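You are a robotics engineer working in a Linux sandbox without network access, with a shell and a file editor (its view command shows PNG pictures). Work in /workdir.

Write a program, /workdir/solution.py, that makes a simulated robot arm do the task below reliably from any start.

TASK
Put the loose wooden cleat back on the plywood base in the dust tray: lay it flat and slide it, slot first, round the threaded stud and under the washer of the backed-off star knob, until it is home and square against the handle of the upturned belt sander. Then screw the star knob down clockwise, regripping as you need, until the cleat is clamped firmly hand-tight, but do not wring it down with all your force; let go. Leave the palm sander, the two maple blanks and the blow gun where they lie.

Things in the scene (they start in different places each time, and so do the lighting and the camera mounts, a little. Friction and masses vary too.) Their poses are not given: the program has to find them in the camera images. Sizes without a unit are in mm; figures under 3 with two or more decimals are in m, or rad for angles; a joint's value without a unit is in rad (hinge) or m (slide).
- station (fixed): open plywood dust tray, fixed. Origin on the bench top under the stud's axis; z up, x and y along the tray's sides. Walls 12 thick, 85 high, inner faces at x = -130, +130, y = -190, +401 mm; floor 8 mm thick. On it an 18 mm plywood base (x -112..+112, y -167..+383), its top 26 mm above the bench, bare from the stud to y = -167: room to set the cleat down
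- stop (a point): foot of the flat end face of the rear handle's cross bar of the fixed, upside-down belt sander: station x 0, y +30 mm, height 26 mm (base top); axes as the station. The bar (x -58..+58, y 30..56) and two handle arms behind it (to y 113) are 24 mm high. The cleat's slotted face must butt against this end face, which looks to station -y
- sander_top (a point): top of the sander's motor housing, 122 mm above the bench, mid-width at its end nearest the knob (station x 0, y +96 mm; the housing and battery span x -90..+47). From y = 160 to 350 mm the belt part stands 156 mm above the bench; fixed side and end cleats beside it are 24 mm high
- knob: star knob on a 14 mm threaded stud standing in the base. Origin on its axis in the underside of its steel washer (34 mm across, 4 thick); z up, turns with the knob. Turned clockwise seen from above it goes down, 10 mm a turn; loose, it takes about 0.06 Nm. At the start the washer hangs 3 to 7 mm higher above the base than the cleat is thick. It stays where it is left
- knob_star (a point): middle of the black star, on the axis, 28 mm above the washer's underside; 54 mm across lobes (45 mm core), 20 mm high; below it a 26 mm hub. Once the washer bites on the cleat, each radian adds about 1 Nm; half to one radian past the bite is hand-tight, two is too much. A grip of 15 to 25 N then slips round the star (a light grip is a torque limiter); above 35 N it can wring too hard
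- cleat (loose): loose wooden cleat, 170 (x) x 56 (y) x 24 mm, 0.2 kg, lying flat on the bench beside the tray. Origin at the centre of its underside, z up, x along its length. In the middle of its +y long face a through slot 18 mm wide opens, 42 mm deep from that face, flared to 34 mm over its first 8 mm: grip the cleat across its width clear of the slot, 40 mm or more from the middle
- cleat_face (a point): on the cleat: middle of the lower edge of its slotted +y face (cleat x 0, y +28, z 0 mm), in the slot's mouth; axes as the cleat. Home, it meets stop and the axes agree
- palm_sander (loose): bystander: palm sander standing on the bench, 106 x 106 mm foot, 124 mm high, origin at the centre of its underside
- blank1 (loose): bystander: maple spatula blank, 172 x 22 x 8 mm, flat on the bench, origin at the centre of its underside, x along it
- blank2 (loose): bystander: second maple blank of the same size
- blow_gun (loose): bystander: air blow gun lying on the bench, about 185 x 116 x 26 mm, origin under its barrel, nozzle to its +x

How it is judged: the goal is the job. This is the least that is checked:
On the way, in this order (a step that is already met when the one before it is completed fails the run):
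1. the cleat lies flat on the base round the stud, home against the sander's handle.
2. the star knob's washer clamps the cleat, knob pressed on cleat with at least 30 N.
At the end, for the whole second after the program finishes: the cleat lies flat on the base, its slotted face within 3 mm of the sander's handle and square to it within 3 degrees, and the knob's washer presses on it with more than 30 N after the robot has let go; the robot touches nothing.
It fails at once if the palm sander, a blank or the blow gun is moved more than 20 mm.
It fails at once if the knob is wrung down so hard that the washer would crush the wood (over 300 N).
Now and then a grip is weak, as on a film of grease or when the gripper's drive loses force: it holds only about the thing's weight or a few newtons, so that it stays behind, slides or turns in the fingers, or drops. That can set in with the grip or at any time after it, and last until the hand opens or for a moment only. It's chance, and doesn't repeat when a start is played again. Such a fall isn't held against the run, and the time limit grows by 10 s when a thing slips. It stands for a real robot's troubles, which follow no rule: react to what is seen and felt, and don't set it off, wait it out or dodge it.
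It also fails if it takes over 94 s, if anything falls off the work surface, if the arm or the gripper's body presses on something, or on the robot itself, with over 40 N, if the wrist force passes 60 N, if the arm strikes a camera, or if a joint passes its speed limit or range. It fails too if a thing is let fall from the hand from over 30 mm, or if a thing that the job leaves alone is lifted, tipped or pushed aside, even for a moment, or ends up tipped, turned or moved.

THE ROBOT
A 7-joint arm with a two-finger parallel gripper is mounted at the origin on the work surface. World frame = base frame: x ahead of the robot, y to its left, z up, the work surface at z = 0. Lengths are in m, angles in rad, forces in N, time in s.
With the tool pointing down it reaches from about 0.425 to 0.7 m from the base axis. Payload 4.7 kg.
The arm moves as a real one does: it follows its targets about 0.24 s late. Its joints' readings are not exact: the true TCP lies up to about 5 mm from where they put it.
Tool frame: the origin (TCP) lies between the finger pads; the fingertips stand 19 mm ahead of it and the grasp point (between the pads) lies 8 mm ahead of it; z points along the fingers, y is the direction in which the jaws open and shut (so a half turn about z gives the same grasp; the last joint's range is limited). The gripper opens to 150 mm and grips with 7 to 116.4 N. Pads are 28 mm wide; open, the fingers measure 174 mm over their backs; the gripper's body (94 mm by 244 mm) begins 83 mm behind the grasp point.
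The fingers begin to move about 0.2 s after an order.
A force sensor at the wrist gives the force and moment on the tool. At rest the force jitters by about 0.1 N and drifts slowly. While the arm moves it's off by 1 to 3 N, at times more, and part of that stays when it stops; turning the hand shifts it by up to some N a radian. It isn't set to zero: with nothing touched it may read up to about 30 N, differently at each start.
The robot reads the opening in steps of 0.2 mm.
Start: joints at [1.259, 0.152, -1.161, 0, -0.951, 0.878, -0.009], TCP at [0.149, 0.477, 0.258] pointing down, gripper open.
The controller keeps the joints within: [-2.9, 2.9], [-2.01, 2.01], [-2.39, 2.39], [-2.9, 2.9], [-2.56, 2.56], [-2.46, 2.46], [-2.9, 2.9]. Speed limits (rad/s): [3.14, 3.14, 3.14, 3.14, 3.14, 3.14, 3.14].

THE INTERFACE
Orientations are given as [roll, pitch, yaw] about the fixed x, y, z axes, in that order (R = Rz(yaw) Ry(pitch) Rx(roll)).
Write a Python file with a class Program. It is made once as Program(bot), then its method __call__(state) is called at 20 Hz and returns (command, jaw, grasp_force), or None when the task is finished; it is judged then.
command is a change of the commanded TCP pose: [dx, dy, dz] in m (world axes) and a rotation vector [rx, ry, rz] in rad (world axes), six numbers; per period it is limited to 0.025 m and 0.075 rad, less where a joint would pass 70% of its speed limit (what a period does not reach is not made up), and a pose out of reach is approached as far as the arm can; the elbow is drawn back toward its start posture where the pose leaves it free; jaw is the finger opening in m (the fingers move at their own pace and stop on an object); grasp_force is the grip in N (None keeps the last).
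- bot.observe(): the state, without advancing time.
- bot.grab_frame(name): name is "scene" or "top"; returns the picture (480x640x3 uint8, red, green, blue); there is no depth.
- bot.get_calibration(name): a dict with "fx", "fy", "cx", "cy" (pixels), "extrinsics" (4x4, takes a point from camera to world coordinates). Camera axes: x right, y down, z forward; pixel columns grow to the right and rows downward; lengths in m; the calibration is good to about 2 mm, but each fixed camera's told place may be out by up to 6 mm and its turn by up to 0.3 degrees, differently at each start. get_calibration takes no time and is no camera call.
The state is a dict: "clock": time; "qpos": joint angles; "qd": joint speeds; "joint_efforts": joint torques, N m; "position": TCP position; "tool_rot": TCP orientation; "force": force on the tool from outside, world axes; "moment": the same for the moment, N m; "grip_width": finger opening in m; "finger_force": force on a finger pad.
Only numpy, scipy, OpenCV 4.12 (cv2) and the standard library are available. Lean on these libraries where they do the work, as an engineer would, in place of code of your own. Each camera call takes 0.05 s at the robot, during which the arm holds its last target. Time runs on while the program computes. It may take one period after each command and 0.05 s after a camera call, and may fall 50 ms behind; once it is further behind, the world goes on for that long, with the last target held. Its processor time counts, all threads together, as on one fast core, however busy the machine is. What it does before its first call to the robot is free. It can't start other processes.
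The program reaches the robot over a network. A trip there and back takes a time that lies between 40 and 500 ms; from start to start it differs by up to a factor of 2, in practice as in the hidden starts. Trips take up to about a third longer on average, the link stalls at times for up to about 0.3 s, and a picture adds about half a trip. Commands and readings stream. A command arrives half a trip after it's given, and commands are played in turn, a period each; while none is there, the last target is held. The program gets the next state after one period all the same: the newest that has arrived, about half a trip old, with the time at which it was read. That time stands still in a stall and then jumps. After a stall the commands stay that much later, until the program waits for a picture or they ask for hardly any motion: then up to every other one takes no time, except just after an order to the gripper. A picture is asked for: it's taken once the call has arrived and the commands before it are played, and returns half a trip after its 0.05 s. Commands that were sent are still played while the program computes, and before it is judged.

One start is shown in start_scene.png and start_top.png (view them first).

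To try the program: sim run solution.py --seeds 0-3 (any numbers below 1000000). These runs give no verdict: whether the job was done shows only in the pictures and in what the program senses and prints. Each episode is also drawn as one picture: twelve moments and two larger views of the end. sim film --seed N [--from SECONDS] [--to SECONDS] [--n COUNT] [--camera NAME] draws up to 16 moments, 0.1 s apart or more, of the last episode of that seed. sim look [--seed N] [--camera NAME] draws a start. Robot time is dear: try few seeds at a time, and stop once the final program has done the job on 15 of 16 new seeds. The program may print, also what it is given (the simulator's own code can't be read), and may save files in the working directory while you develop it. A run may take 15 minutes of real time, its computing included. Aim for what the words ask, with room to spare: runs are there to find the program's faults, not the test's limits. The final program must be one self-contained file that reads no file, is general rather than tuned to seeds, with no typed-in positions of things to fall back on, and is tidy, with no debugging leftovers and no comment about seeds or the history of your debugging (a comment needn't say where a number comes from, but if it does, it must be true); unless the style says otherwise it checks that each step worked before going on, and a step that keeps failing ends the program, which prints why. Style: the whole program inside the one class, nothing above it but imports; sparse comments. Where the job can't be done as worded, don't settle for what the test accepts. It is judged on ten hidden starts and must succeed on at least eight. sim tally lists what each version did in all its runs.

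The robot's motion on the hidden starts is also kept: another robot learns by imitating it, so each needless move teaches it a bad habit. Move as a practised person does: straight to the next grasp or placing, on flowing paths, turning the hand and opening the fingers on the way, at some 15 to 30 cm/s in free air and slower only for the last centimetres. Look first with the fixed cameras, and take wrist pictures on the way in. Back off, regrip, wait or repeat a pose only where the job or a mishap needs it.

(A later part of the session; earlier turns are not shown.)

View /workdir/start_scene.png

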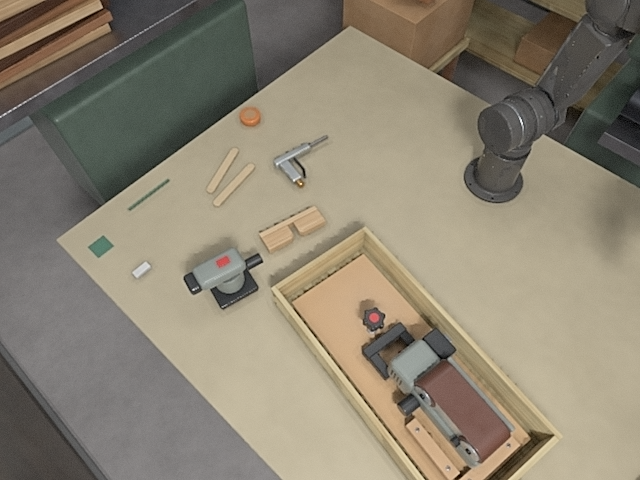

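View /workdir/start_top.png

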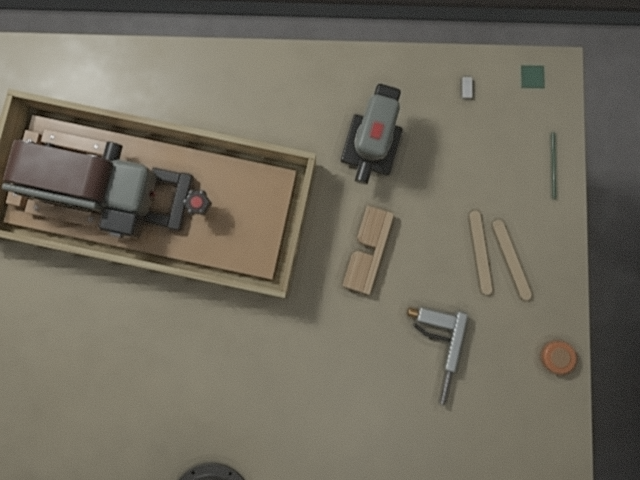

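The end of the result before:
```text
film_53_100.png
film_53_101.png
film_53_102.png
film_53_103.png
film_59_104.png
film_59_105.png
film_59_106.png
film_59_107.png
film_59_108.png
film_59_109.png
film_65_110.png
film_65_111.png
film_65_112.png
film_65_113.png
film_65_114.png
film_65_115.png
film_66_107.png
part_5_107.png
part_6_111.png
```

```bash
cd /workdir && sim film --seed 111 --from 0 --to 38.7 --n 2 --camera top; python3 -c "
import cv2,glob
for f in glob.glob('pics/part_*_111.png'): print(f,cv2.imread(f).shape)"
python3 - <<'E'
import cv2,glob,numpy as np
T=[]
for s in range(100,116):
    f=sorted(glob.glob(f'/workdir/pics/film_*_{s}.png'))[0]
    im=cv2.imread(f).astype(float); a=im[0:225,0:300]; b=im[450:675,900:1200]
    a,b=[cv2.resize(x[45:150,80:185],None,fx=3,fy=3,interpolation=cv2.INTER_CUBIC).mean(2) for x in(a,b)]
    t=np.dstack([a,a,b]).clip(0,255).astype(np.uint8).copy(); cv2.putText(t,str(s),(5,20),0,.7,(0,255,255),2); T.append(t)
cv2.imwrite('/workdir/pics/diff.png',np.vstack([np.hstack(T[i:i+4]) for i in range(0,16,4)]))
E
```

View /workdir/pics/diff.png

```text
picture: /workdir/pics/part_7_111.png
pics/part_6_111.png (900, 1200, 3)
pics/part_7_111.png (450, 1200, 3)
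```

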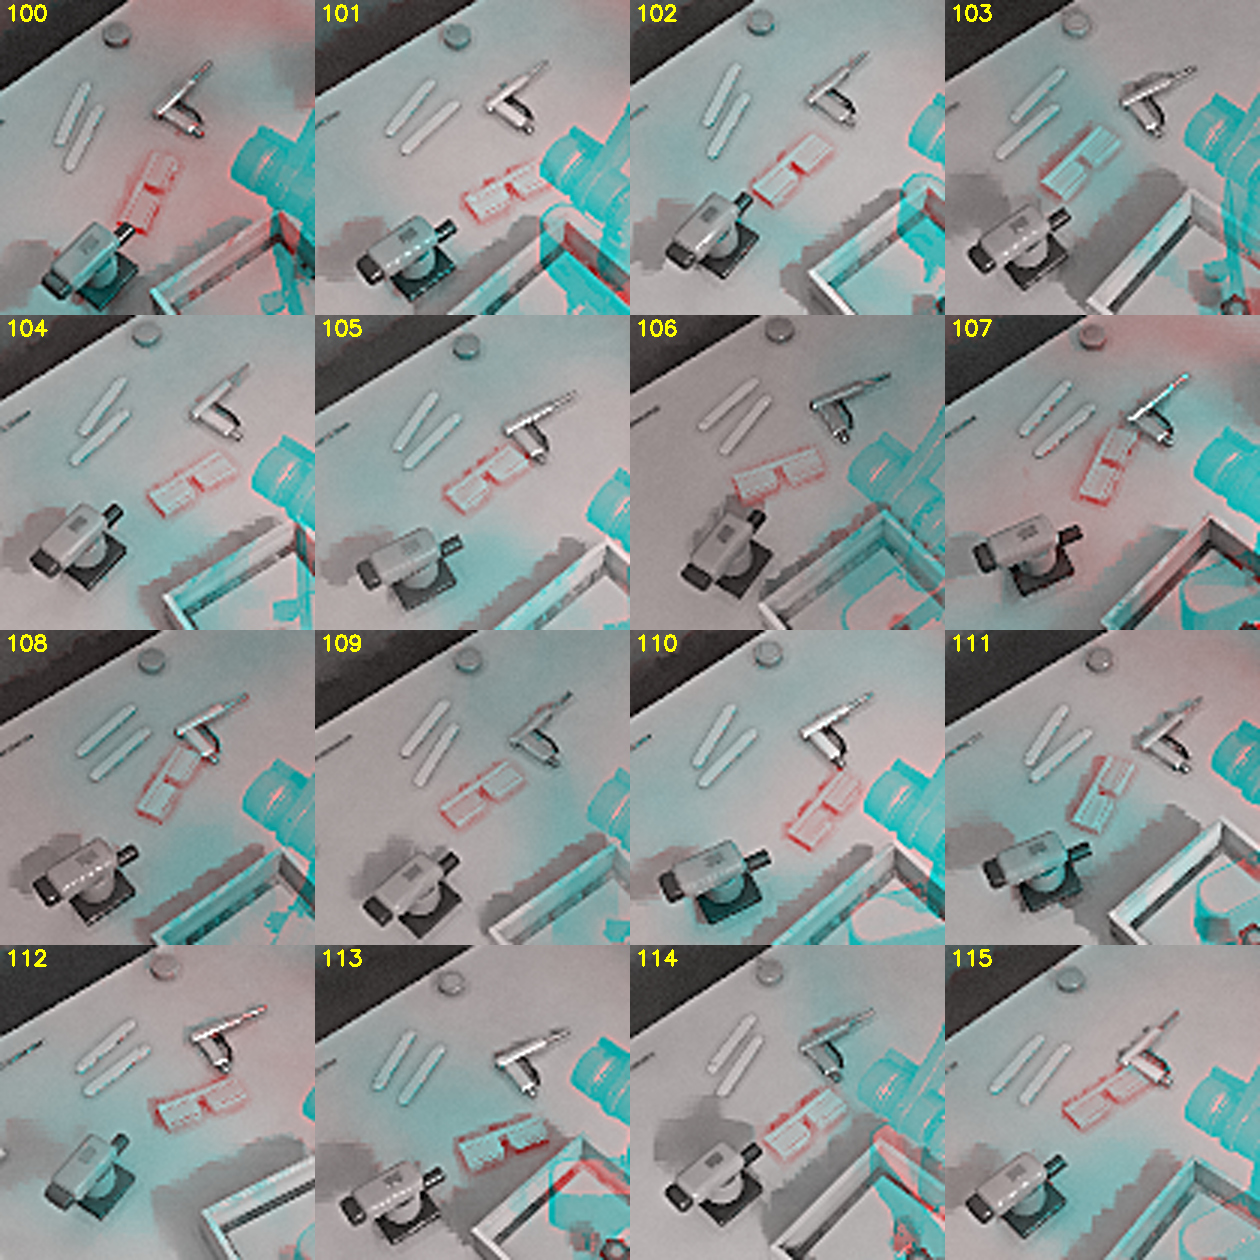

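```bash
cd /workdir && for s in $(seq 100 115); do sim film --seed $s --from 0 --to 99 --n 2 --camera top; done > /tmp/f.txt; cat /tmp/f.txt | head -3
python3 - <<'E'
import cv2,numpy as np
T=[]
for line in open('/tmp/f.txt'):
    f=line.split()[-1]; im=cv2.imread(f).astype(float); a,b=im[:,:600],im[:,600:]
    a,b=[np.log(x[60:400,280:540].mean(2)+5) for x in(a,b)]
    d=cv2.GaussianBlur(a-b,(0,0),.8); d-=cv2.GaussianBlur(d,(0,0),6)
    t=cv2.cvtColor((128+d*400+ (a-a.mean())*25).clip(0,255).astype(np.uint8),cv2.COLOR_GRAY2BGR); t=cv2.resize(t,None,fx=1.3,fy=1.3); cv2.putText(t,f[-7:-4],(5,20),0,.7,(0,255,255),2); T.append(t)
cv2.imwrite('/workdir/pics/diff.png',np.vstack([np.hstack(T[i:i+4]) for i in range(0,16,4)]))
E
```

View /workdir/pics/diff.png

```text
picture: /workdir/pics/part_8_100.png
picture: /workdir/pics/part_9_101.png
picture: /workdir/pics/part_10_102.png
```

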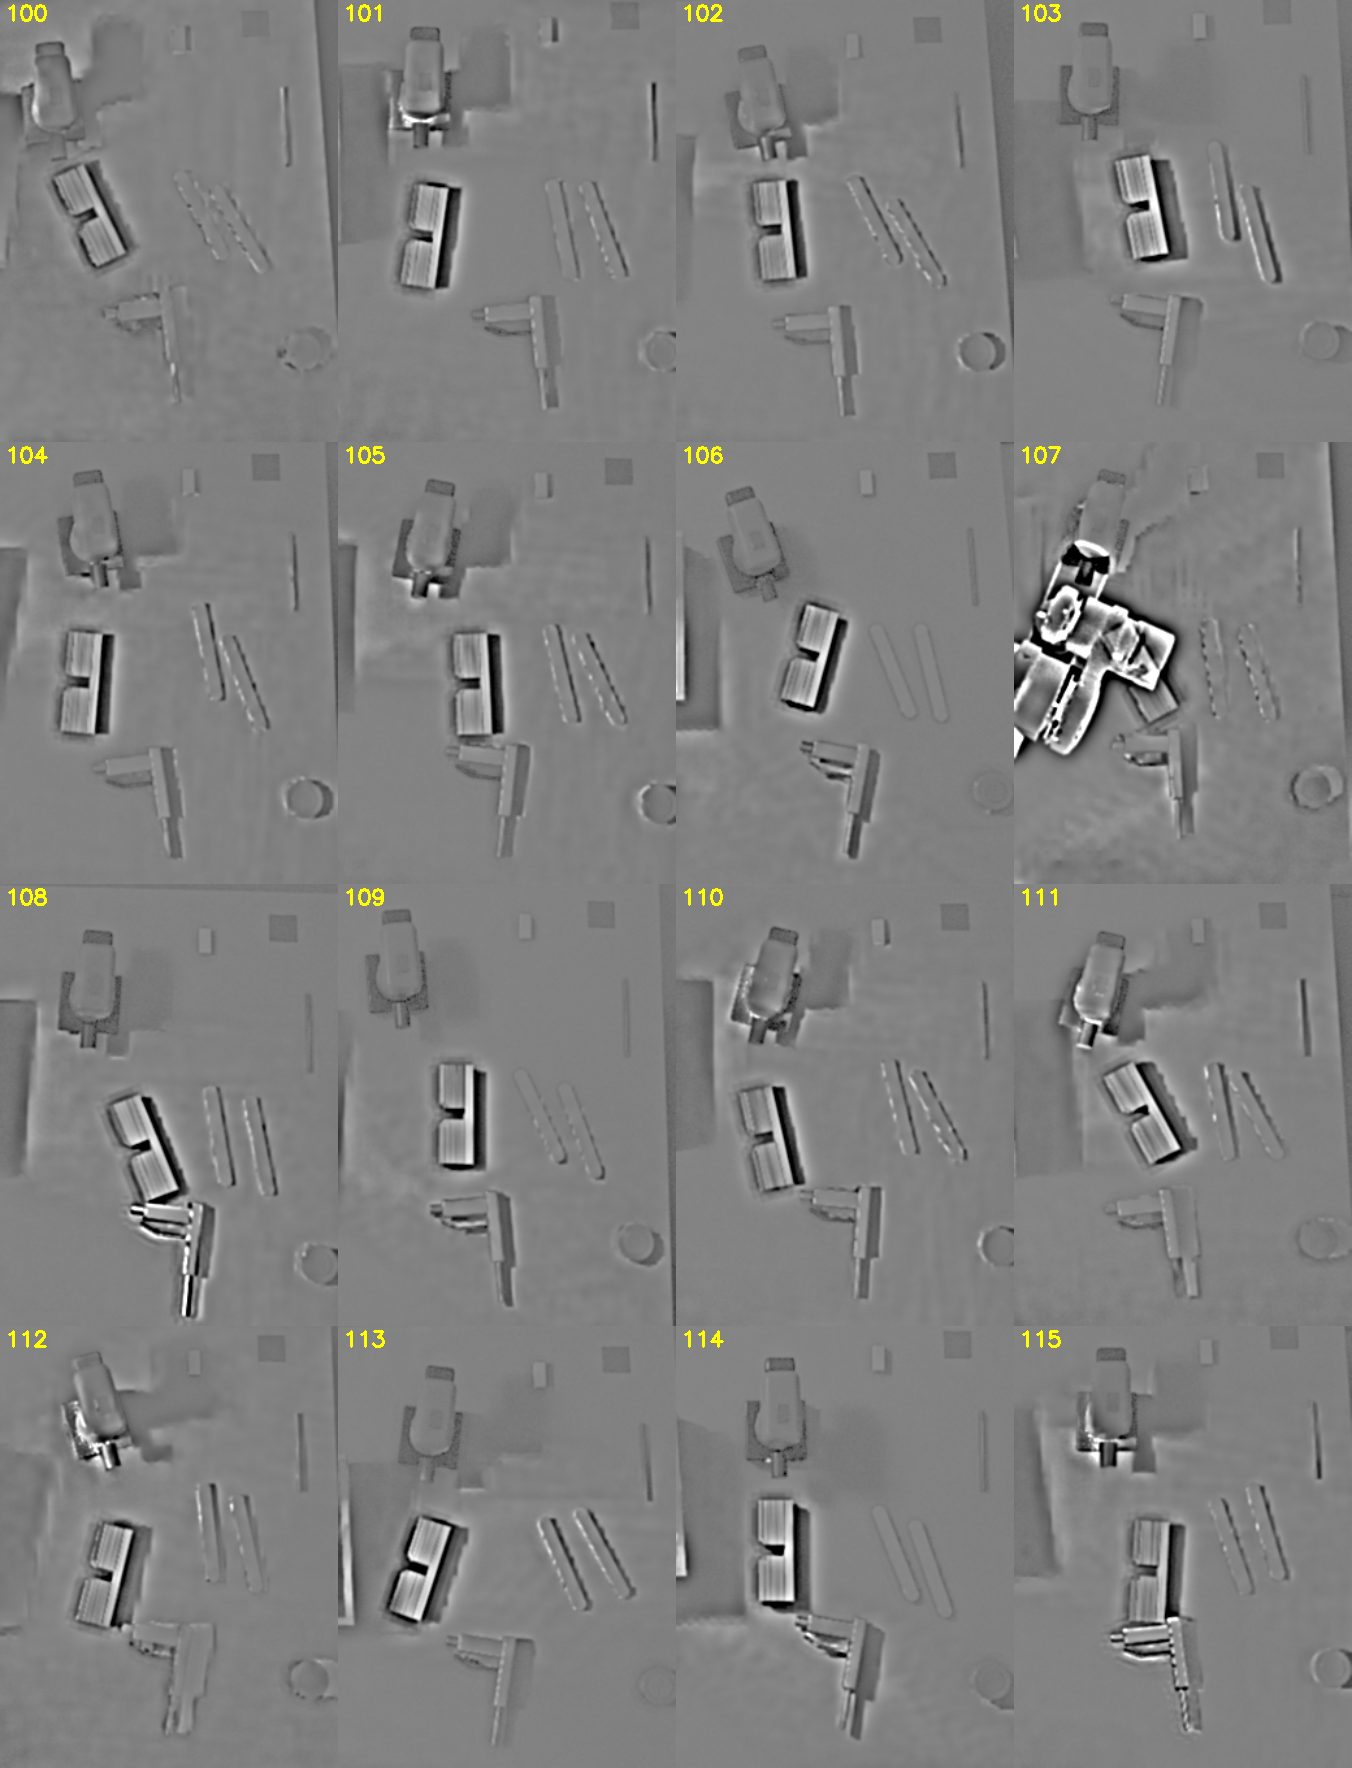

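```bash
cd /workdir && python3 - <<'E'
import cv2,numpy as np
T=[]
for line in open('/tmp/f.txt'):
    f=line.split()[-1]
    if f[-7:-4] not in('108','115','105'): continue
    im=cv2.imread(f); a,b=im[:,:600],im[:,600:]
    T.append(np.vstack([cv2.resize(x[240:400,340:470],None,fx=3.5,fy=3.5,interpolation=cv2.INTER_CUBIC) for x in(a,b)]))
cv2.imwrite('pics/diff.png',np.hstack(T))
E
sim film --seed 108 --from 5 --to 8 --n 16 --camera scene
```

View /workdir/pics/diff.png

```text
picture: /workdir/pics/part_24_108.png
```

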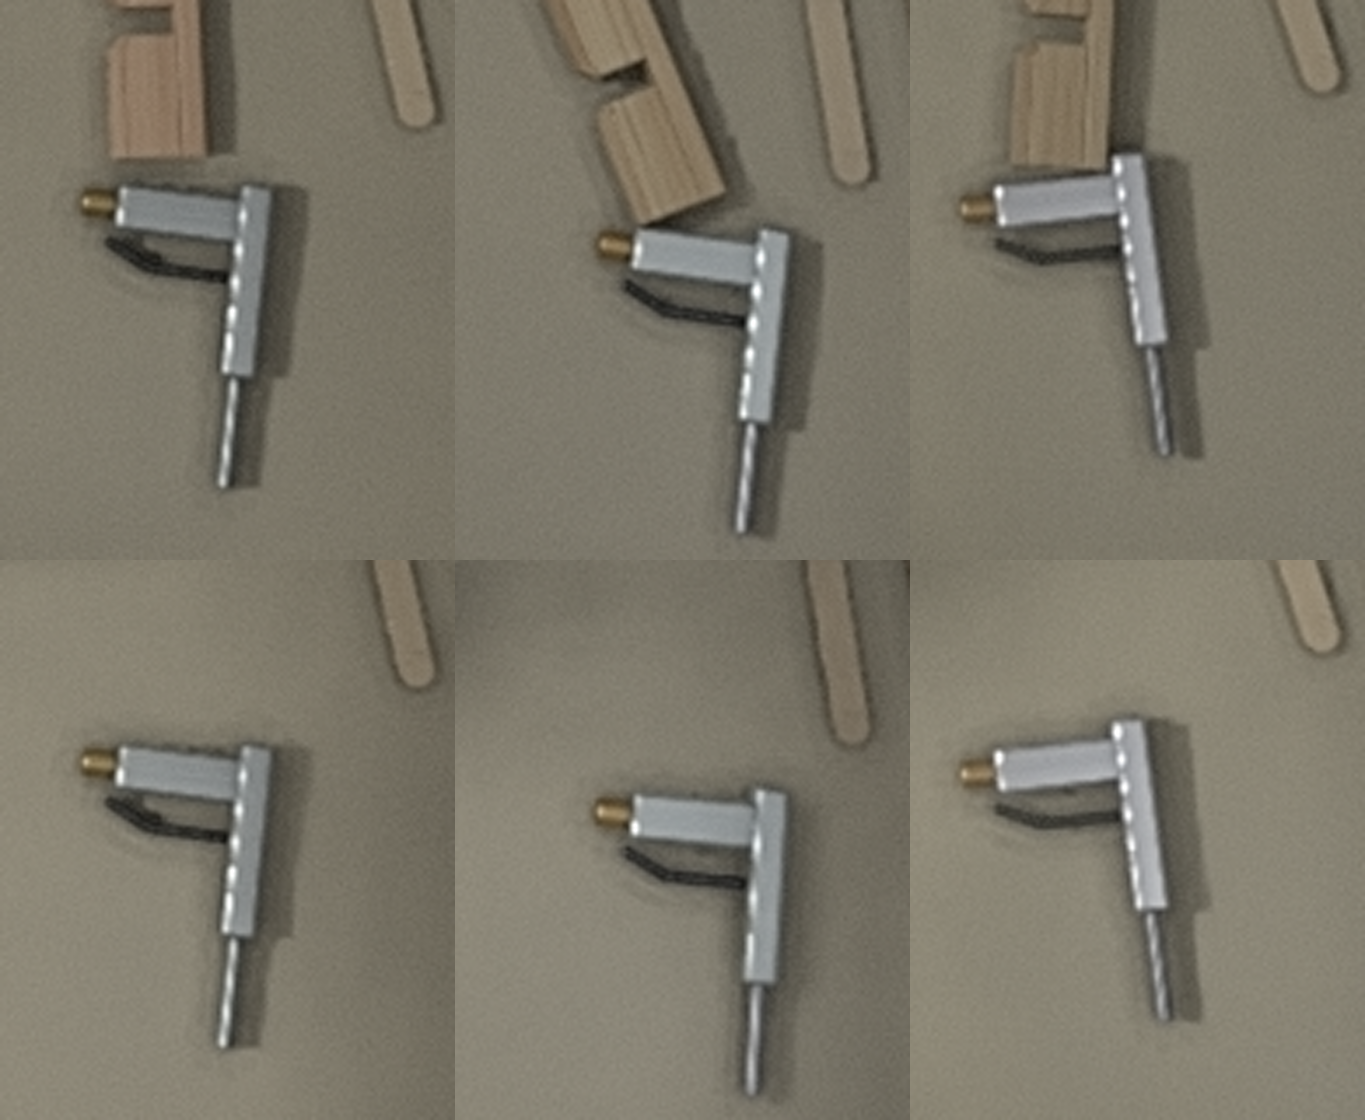

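```bash
cd /workdir && cat > lift.py <<'E'
import pickle,glob,numpy as np,sys
np.set_printoptions(precision=1,suppress=True,linewidth=250)
for f in sys.argv[1:]:
    L,P,X=pickle.load(open(f,'rb'))
    i=[k for k,l in enumerate(L) if l['tag']=='carry'][0]
    j=[k for k,l in enumerate(L[:i]) if l['grip_width']>0.062][-1]
    g=L[i-1]['goal']; r=g[:2]/np.linalg.norm(g[:2]); R=np.array([r,[-r[1],r[0]]])
    p0=np.array(L[j]['position']); p=np.array([l['position'] for l in L[j:i+45]]); d=(p-p0)*1e3; d[:,:2]=d[:,:2]@R.T
    yaw=np.unwrap([l['tool_rot'][2] for l in L[j:i+45]]); 
    k=np.argmax(d[:,2]>100) or len(d)
    zz=np.maximum.accumulate(d[:k,2]); Z=(1,5,10,20,30,45,60,80)
    print(f[7:15],'err at grip',(R@(p0[:2]-g[:2]))*1e3,'rad',np.interp(Z,zz,d[:k,0]),'tan',np.interp(Z,zz,d[:k,1]),'yaw',np.degrees(np.interp(Z[2:6],zz,yaw[:k]-yaw[0])))
E
python3 lift.py data/r_188*.pkl data/r_19[2-9]*.pkl
```

View /workdir/pics/part_24_108.png

```text
18835812 err at grip [0.1 0.2] rad [ -3.1  -5.7  -7.   -4.7  -4.   -5.2  -7.9 -13.7] tan [0.1 0.1 0.1 0.1 0.1 0.2 0.5 2.8] yaw [0. 0. 0. 0.]
18839617 err at grip [ 0.1 -0.3] rad [ -3.3  -6.2  -7.2  -4.4  -3.8  -5.1  -7.8 -13.5] tan [0.9 0.9 1.  0.9 0.9 0.9 1.  4. ] yaw [0.1 0.1 0.1 0.1]
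18840159 err at grip [ 0.1 -0.2] rad [ -3.2  -7.   -7.3  -3.8  -3.   -4.7  -7.5 -13.1] tan [0.6 0.7 0.6 0.6 0.6 0.6 0.7 3.9] yaw [-0. -0. -0. -0.]
18846703 err at grip [ 0.1 -0.7] rad [ -3.6  -5.6  -6.4  -4.8  -4.   -5.2  -7.8 -13.7] tan [0.7 0.9 1.2 1.2 1.2 1.2 1.3 4.5] yaw [0.1 0.1 0.1 0.1]
18871541 err at grip [0.1 0.1] rad [ -3.3  -5.5  -6.4  -4.8  -4.1  -5.3  -7.9 -14.1] tan [0.1 0.1 0.1 0.1 0.1 0.1 0.1 1.9] yaw [0. 0. 0. 0.]
18871811 err at grip [ 0.1 -0.3] rad [ -3.9  -6.   -6.9  -5.   -4.   -5.   -7.8 -13.1] tan [0.7 0.7 0.7 0.7 0.7 0.7 0.8 3.8] yaw [0.  0.1 0.1 0.1]
19237382 err at grip [ 0.1 -0.1] rad [ -2.6  -6.   -7.3  -4.3  -3.8  -5.1  -7.8 -11.9] tan [0.  0.1 0.1 0.1 0.5 0.5 0.7 2.7] yaw [0. 0. 0. 0.]
19248559 err at grip [ 0.1 -0. ] rad [ -1.8  -6.6  -6.4  -3.6  -3.5  -4.8  -7.5 -13.2] tan [0.  0.1 0.1 0.1 0.1 0.1 0.1 2.6] yaw [0. 0. 0. 0.]
19249903 err at grip [ 0.1 -0.7] rad [ -3.3  -5.5  -6.7  -4.5  -3.9  -5.2  -7.8 -12.7] tan [1.  1.  1.1 1.  1.  1.  1.  5. ] yaw [0.1 0.1 0.1 0.1]
19498534 err at grip [ 0.2 -0.3] rad [ -3.1  -5.7  -6.8  -4.7  -3.9  -5.2  -7.8 -13.1] tan [0.8 0.9 0.9 0.8 0.9 0.9 0.9 3.6] yaw [0. 0. 0. 0.]
19500555 err at grip [ 0.1 -0.2] rad [ -3.6  -5.   -4.9  -3.6  -3.4  -4.7  -7.5 -13.2] tan [0.6 0.6 0.6 0.6 0.6 0.6 0.7 3.4] yaw [-0. -0. -0. -0.]
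19501231 err at grip [ 0.1 -0.2] rad [ -3.   -5.6  -6.8  -4.4  -3.8  -5.1  -7.7 -11.4] tan [0.7 0.7 0.7 0.7 0.7 0.7 0.7 1.8] yaw [0. 0. 0. 0.]
19504194 err at grip [0.1 0.1] rad [ -3.9  -6.   -6.4  -4.1  -2.1  -2.5  -6.5 -13.5] tan [0.2 0.2 0.2 0.2 0.2 0.2 0.2 2.9] yaw [-0.1 -0.1 -0.1 -0.1]
19647262 err at grip [0.1 0.1] rad [ -3.8  -5.6  -6.   -4.6  -4.   -5.2  -7.7 -13.2] tan [0.4 0.5 0.4 0.5 0.4 0.5 0.5 3.4] yaw [0. 0. 0. 0.]
19919862 err at grip [ 0.1 -0.1] rad [ -4.3  -6.2  -6.4  -4.5  -2.7  -2.5  -6.4 -13.2] tan [0.  0.1 0.  0.1 0.  0.  0.1 2.5] yaw [-0.2 -0.1 -0.1 -0.1]
```

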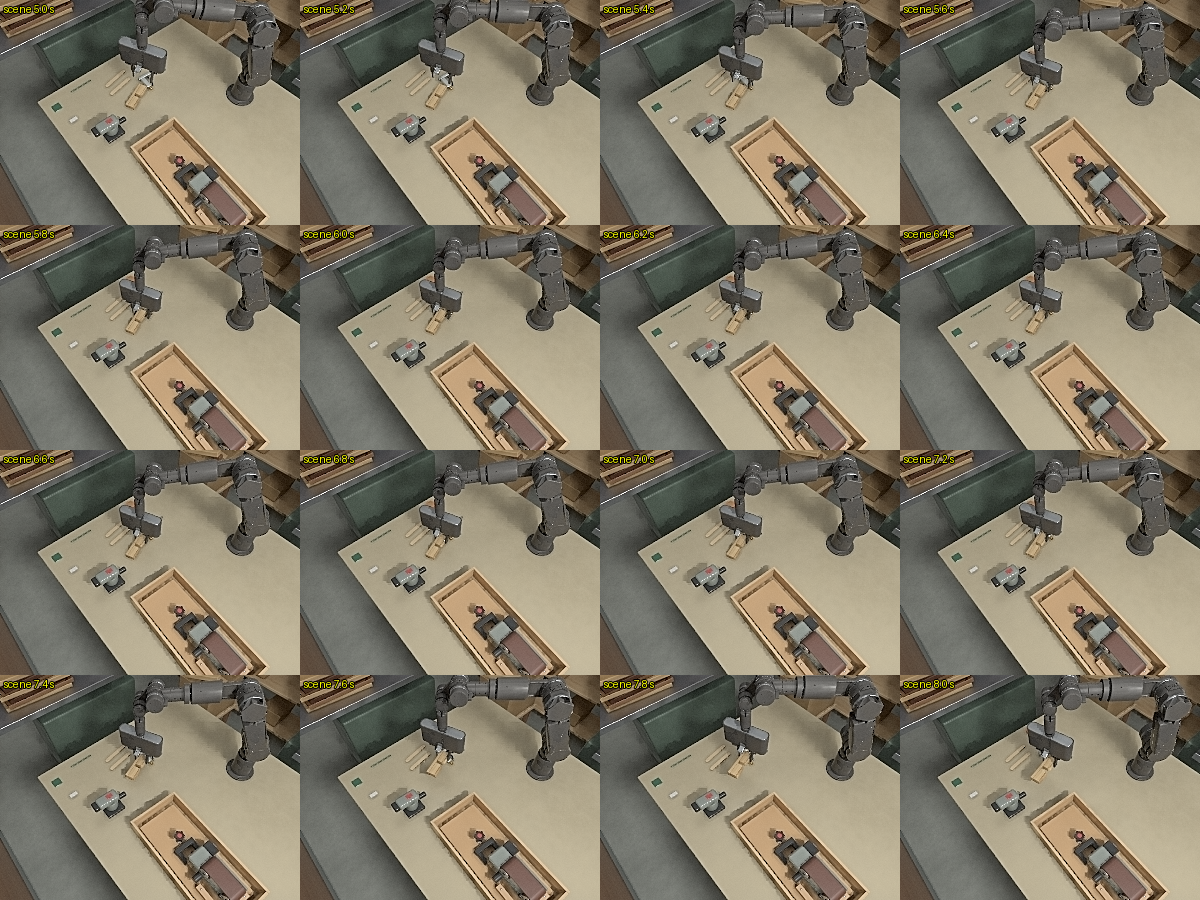

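```bash
cd /workdir && python3 - <<'E'
import pickle,numpy as np
from scipy.spatial.transform import Rotation as Rot
np.set_printoptions(precision=1,suppress=True,linewidth=250)
for f in ['19919862','19498534']:
    L,P,X=pickle.load(open(f'data/r_{f}.pkl','rb'))
    i=[k for k,l in enumerate(L) if l['tag']=='carry'][0]
    g=L[i-1]['goal']; r=g[:2]/np.linalg.norm(g[:2]); R=np.array([[*r,0],[-r[1],r[0],0],[0,0,1]])
    print(np.round(L[i]['qpos'],2).tolist())
    for l in L[i-40:i-1:4]+L[i-1:i+30]:
        z=R@Rot.from_euler('xyz',l['tool_rot']).as_matrix()[:,2]
        print('%.2f'%l['clock'],R@(l['goal'][:3]-g[:3])*1e3,R@(l['position']-g[:3])*1e3,'tilt',z[:2]*1e3,'dq',(np.array(l['qpos'])-L[i]['qpos'])*1e3)
E
```

```text
[-0.75, 0.57, -1.19, -0.0, -0.72, 0.67, -1.23]
4.73 [-24.3  46.8 160.6] [-70.2 188.6 183.2] tilt [ 3.7 -0. ] dq [ 330.5 -195.2  168.4   -1.2 -132.4  227.4  197. ]
4.93 [-10.7   6.6 127.4] [-50.9 136.9 177.7] tilt [ 1.3 -1. ] dq [ 236.4 -180.9  173.1   -1.2 -125.2  227.4  139.8]
5.13 [-5.2  2.8 72. ] [-35.4  84.7 168.8] tilt [-1.6 -1.5] dq [ 144.4 -162.5  175.5   -1.2 -115.3  224.2   83.8]
5.33 [-1.9  1.  28.2] [-18.4  37.2 152.9] tilt [ 5.5 -0.9] dq [  62.4 -133.5  175.1   -1.2  -98.2  204.7   36.3]
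5.53 [-0.3  0.1  3.8] [ -7.1   8.  108.6] tilt [ 5.4 -1.5] dq [ 14.1 -93.7 125.6  -1.5 -69.5 144.1  16.5]
5.73 [0. 0. 0.] [-1.9  1.9 60.3] tilt [ 4.  -1.5] dq [  4.2 -54.8  66.3  -1.4 -38.9  77.9   7.6]
5.93 [0. 0. 0.] [-0.5 -0.8 22.9] tilt [ 1.2 -1.4] dq [ -0.3 -22.   23.9  -1.4 -14.7  29.7   3.3]
6.12 [0. 0. 0.] [-0.1 -0.6  5.7] tilt [ 0.3 -1.4] dq [-0.  -5.8  5.8 -1.4 -3.2  7.8  1.8]
6.33 [0. 0. 0.] [ 0.3 -0.2  1.2] tilt [ 1.  -0.2] dq [-0.  -1.4  1.2 -0.2 -0.2  1.   1.3]
6.54 [0. 0. 0.] [ 0.1 -0.1  0. ] tilt [ 0.6 -0.1] dq [ 0.  -0.3  0.1 -0.1 -0.  -0.5  1.1]
6.68 [0. 0. 0.] [-0.2 -0.1 -0.2] tilt [-0.4 -0.1] dq [ 0.  -0.  -0.  -0.1 -0.   0.  -0.2]
6.73 [-0. -0.  1.] [-0.2 -0.1 -0.2] tilt [-0.3 -0. ] dq [0. 0. 0. 0. 0. 0. 0.]
6.78 [-0.  -0.   2.7] [-0.2 -0.1 -0.2] tilt [-0.4 -0.1] dq [ 0.  0.  0. -0. -0.  0.  0.]
6.83 [-0.  -0.   4.5] [-0.2 -0.1 -0.2] tilt [-0.4 -0.1] dq [ 0.  0.  0. -0. -0.  0. -0.]
6.88 [-0.1  0.   6.2] [-0.2 -0.1 -0.2] tilt [-0.4 -0.1] dq [-0.   0.1  0.1 -0.  -0.   0.1 -0. ]
6.93 [-0.1 -0.   8. ] [-0.2 -0.1 -0.2] tilt [-0.4 -0.1] dq [ 0.  0.  0. -0. -0.  0.  0.]
6.97 [-0.1 -0.   9.7] [-0.2 -0.1 -0.2] tilt [-0.4 -0.1] dq [-0.   0.   0.1 -0.  -0.   0.1 -0. ]
7.03 [-0.2 -0.  11.5] [-0.2 -0.1 -0.3] tilt [-0.4 -0.1] dq [ 0.   0.1  0.  -0.  -0.   0.1 -0. ]
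7.09 [-0.3  0.  14.2] [-0.2 -0.1 -0.2] tilt [-0.4 -0.1] dq [ 0.   0.   0.1 -0.  -0.   0.1 -0. ]
7.12 [-0.4 -0.  18. ] [-0.2 -0.1 -0.2] tilt [-0.4 -0.1] dq [ 0.   0.1  0.  -0.1 -0.   0.  -0. ]
7.19 [-0.7 -0.  22.7] [-0.2 -0.1 -0.2] tilt [-0.2 -0.1] dq [ 0.   0.   0.1 -0.1 -0.9 -0.9  0. ]
7.23 [-1.1  0.  28.5] [-0.4 -0.1 -0.2] tilt [-0.8 -0.1] dq [-0.   0.1  0.3 -0.1 -1.6 -0.8  1.1]
7.29 [-1.8  0.  35.2] [-2.6 -0.1  0. ] tilt [-6.5 -0. ] dq [-0.  -0.4  0.7 -0.  -4.2  3.   7.3]
7.33 [-2.7  0.  42.9] [-4.2 -0.1  0.8] tilt [-10.5  -0.1] dq [-0.  -1.3  1.5 -0.1 -6.2  6.7  6.6]
7.38 [-4.1 -0.  51.5] [-6.  -0.1  3.8] tilt [-15.4  -0. ] dq [-0.  -4.1  4.8 -0.1 -9.  14.9  5.7]
7.42 [-6.   0.  61.1] [-6.5 -0.1  7.2] tilt [-17.1   0. ] dq [ -0.   -7.1   8.5  -0.1 -11.   21.5   5. ]
7.49 [-8.8  0.  71.5] [-5.8 -0.1 14. ] tilt [-14.7  -0. ] dq [ -0.1 -13.4  15.7  -0.1 -14.7  28.8   4. ]
7.53 [-12.5   0.   82.6] [-4.6 -0.1 18.8] tilt [-10.6  -0. ] dq [ -0.  -17.9  20.7  -0.1 -17.2  31.7   3.6]
7.58 [-17.8   2.2  93.6] [-3.2 -0.1 25.1] tilt [-5.5 -0.1] dq [ -0.  -24.1  27.   -0.1 -21.1  35.2   3.1]
7.64 [-24.    8.6 102.1] [-2.1 -0.1 33.2] tilt [ 0.2 -0.1] dq [ -0.  -32.5  34.6  -0.1 -26.6  39.9   2.6]
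7.68 [-30.3  17.5 107.8] [-1.6 -0.1 39.7] tilt [ 3.8 -0.2] dq [ -0.  -39.5  40.1  -0.1 -31.   44.5   2.5]
7.72 [-36.2  27.6 111.3] [-2.6 -0.1 46.7] tilt [ 4.2 -0.2] dq [ -0.  -47.5  45.7  -0.1 -36.1  52.7   3. ]
7.78 [-41.9  38.2 113.4] [-5.5 -0.1 57.4] tilt [ 2.7 -0.2] dq [ -0.1 -60.9  52.5  -0.1 -44.7  65.7   2.8]
7.84 [-47.3  49.  114.6] [-9.   0.1 68.6] tilt [ 2.5 -0.4] dq [  0.3 -77.1  57.2  -0.3 -54.2  77.3   4. ]
7.89 [-52.6  60.  115. ] [-12.5   1.8  78.4] tilt [ 3.4 -0.5] dq [  3.1 -93.2  58.7  -0.4 -62.7  85.5  11. ]
7.94 [-57.6  71.1 115. ] [-16.5   5.8  87.8] tilt [ 4.6 -0.4] dq [   9.7 -110.    58.4   -0.3  -71.6   91.9   22.7]
7.99 [-62.5  82.2 115. ] [-20.3  11.5  97.2] tilt [ 6.5 -0.3] dq [  19.1 -126.8   58.3   -0.3  -79.9   98.4   39.1]
8.04 [-67.4  93.4 115. ] [-23.8  18.6 105.7] tilt [11.2 -0.1] dq [  31.2 -144.5   55.2   -0.3  -87.1  101.1   59.9]
8.09 [-72.1 104.6 115. ] [-27.7  27.1 111.4] tilt [15.2  0.3] dq [  45.6 -160.7   47.7   -0.2  -93.6   99.3   84.2]
8.13 [-76.8 115.8 115. ] [-31.8  34.8 114.2] tilt [15.8  0.6] dq [  59.  -172.7   39.3   -0.2  -98.8   97.   106.5]
8.18 [-81.3 127.  115. ] [-38.   44.6 116.5] tilt [12.9  0.7] dq [  76.2 -186.1   28.3   -0.2 -104.5   96.7  135.4]
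[-0.52, 0.27, -1.57, -0.0, -0.79, 0.51, -0.13]
3.94 [-21.2  64.3 170. ] [-48.7 177.9 187.1] tilt [2.8 1.7] dq [ 369.2 -151.5  277.4    1.4 -152.5  273.6   39.7]
4.13 [-12.5  18.4 145.9] [-33.2 130.4 182.3] tilt [3.  1.4] dq [ 267.5 -152.1  265.5    1.3 -150.2  264.5   33.9]
4.33 [-6.3  5.  93.7] [-21.8  80.1 173.9] tilt [4.8 1.3] dq [ 162.4 -152.2  245.8    1.3 -145.   248.4   27.3]
4.53 [-2.7  2.1 43.2] [-12.   34.3 156.7] tilt [11.6  1.3] dq [  68.1 -144.4  213.1    1.3 -129.5  216.8   20.1]
4.73 [-0.7  0.5 11. ] [ -4.7   5.3 111.8] tilt [10.7 -1.5] dq [  11.3 -111.3  143.7   -0.8  -95.2  149.5   19.5]
4.93 [0. 0. 0.] [-0.6 -2.  63.2] tilt [ 8.7 -1.6] dq [ -3.3 -68.7  75.4  -0.8 -55.7  80.1  13.2]
5.13 [0. 0. 0.] [ 0.5 -3.2 25. ] tilt [ 4.5 -1.5] dq [ -5.6 -28.9  28.6  -0.8 -23.5  29.8   5.5]
5.34 [0. 0. 0.] [ 0.3 -2.6  5.6] tilt [ 1.3 -1.5] dq [-4.6 -6.5  6.9 -0.8 -6.4  6.1  1.6]
5.53 [0. 0. 0.] [ 0.4 -1.1  1.2] tilt [ 1.1 -1.5] dq [-1.5 -1.4  2.  -0.8 -1.8  0.9  0.4]
5.74 [0. 0. 0.] [ 0.2 -0.4  0. ] tilt [ 0.6 -1.5] dq [-0.1 -0.2  0.4 -0.8 -0.4  0.  -0.1]
5.88 [0. 0. 0.] [ 0.1 -0.2 -0.3] tilt [ 0.3 -1.1] dq [ 0.   0.   0.  -0.4 -0.   0.   0.1]
5.94 [-0.  0.  1.] [ 0.1 -0.  -0.2] tilt [ 0.4 -0.7] dq [0. 0. 0. 0. 0. 0. 0.]
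5.99 [-0.  -0.   2.7] [ 0.1 -0.  -0.2] tilt [ 0.5 -0.6] dq [-0.  -0.  -0.   0.1  0.2  0.1 -0. ]
6.03 [-0.   0.   4.5] [ 0.1  0.1 -0.2] tilt [ 0.4 -0.5] dq [ 0.  -0.1 -0.1  0.2  0.5  0.4  0. ]
6.08 [-0.1 -0.   6.2] [ 0.1  0.1 -0.2] tilt [ 0.4 -0.5] dq [-0.  -0.1 -0.1  0.3  0.8  0.6  0. ]
6.13 [-0.1 -0.   8. ] [ 0.1  0.1 -0.2] tilt [ 0.4 -0.4] dq [-0.  -0.  -0.1  0.3  0.8  0.7  0. ]
6.18 [-0.1 -0.   9.7] [ 0.1  0.1 -0.2] tilt [ 0.4 -0.3] dq [-0.  -0.  -0.1  0.4  0.7  0.7  0.1]
6.23 [-0.2 -0.  11.5] [ 0.2  0.2 -0.2] tilt [ 0.5 -0.2] dq [-0.  -0.  -0.1  0.5  0.8  0.6 -0.2]
6.28 [-0.3 -0.  14.2] [ 0.2  0.2 -0.2] tilt [ 0.4 -0.2] dq [ 0.  -0.  -0.1  0.6  0.8  0.6 -0.3]
6.33 [-0.4  0.  18. ] [ 0.2  0.2 -0.2] tilt [ 0.4 -0.1] dq [ 0.  -0.  -0.1  0.6  0.8  0.7 -0.3]
6.38 [-0.7  0.  22.7] [-0.4  0.4 -0.2] tilt [-1.2  0.2] dq [ 0.1 -0.3 -0.3  0.9  1.   2.6 -0.5]
6.43 [-1.1  0.  28.5] [-2.3  0.5  0.4] tilt [-5.5  0.4] dq [ 0.1 -1.7 -0.5  1.1 -1.   6.2 -0.8]
6.48 [-1.8 -0.  35.2] [-4.1  0.5  1.7] tilt [-9.4  0.4] dq [ 0.  -4.   0.4  1.1 -3.6 10.5 -0.7]
6.53 [-2.7  0.  42.9] [-5.3  0.5  4.2] tilt [-12.6   0.5] dq [ 0.1 -6.9  3.1  1.1 -6.2 16.8 -0.8]
6.58 [-4.1  0.  51.5] [-6.6  0.5  7.7] tilt [-16.6   0.5] dq [  0.1 -10.7   7.2   1.1  -8.9  26.   -0.7]
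6.63 [-6.   0.  61.1] [-6.6  0.5 11.8] tilt [-16.1   0.5] dq [  0.1 -15.4  11.9   1.1 -12.7  31.   -0.8]
6.68 [-8.8 -0.  71.5] [-5.   0.5 16.8] tilt [-11.6   0.5] dq [  0.1 -20.7  17.7   1.1 -16.   34.5  -0.8]
6.74 [-12.5   0.   82.6] [-3.9  0.5 23.7] tilt [-7.6  0.5] dq [  0.1 -28.5  25.7   1.1 -21.3  40.9  -0.7]
6.79 [-17.2   1.6  94. ] [-3.7  0.5 30.2] tilt [-5.6  0.5] dq [  0.1 -36.2  32.7   1.1 -26.9  48.   -0.8]
6.83 [-21.8   7.4 103.9] [-4.1  0.5 36.2] tilt [-4.7  0.4] dq [  0.  -43.4  38.8   1.1 -32.3  55.   -0.7]
6.88 [-25.8  16.9 110.6] [-4.9  0.5 44. ] tilt [-3.7  0.4] dq [  0.1 -53.4  46.4   1.1 -39.7  64.4  -0.8]
6.93 [-28.7  28.3 113.9] [-6.2  0.5 52.7] tilt [-2.8  0.4] dq [  0.1 -65.2  54.3   1.1 -47.9  74.7  -0.7]
6.97 [-30.9  40.2 115. ] [-7.8  0.5 60.6] tilt [-1.9  0.4] dq [  0.1 -76.4  60.7   1.1 -55.6  83.8  -0.7]
7.03 [-32.6  52.3 115. ] [-10.8   1.4  72.3] tilt [-0.9  0.2] dq [  1.9 -93.8  69.2   0.9 -67.1  97.2  -0. ]
7.08 [-34.1  64.4 115. ] [-13.6   3.9  82.2] tilt [0.4 0.1] dq [   7.  -109.4   75.8    0.8  -77.1  108.2    2.9]
7.13 [-35.5  76.5 115. ] [-16.6   8.5  91.1] tilt [1.8 0.1] dq [  16.4 -124.2   81.     0.8  -86.1  117.7    7.8]
7.19 [-36.7  88.5 115. ] [-20.1  16.4  99.4] tilt [2.7 0.2] dq [  32.7 -138.8   84.9    0.9  -95.   126.4   15.7]
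7.23 [-37.8 100.6 115. ] [-22.7  23.4 103.6] tilt [2.6 0.3] dq [  47.2 -146.9   86.4    1.  -100.   131.1   22.6]
7.28 [-38.7 112.6 115. ] [-25.6  32.9 107.3] tilt [1.8 0.4] dq [  66.9 -154.5   87.2    1.  -104.7  135.5   31.8]
7.33 [-39.5 124.5 115. ] [-28.1  43.1 109.8] tilt [1.2 0.4] dq [  88.5 -159.7   87.7    1.  -108.   138.6   41.6]
7.38 [-40.2 136.5 115. ] [-30.2  53.9 111.6] tilt [0.8 0.4] dq [ 111.2 -163.    88.5    1.1 -110.2  140.8   51.7]
```

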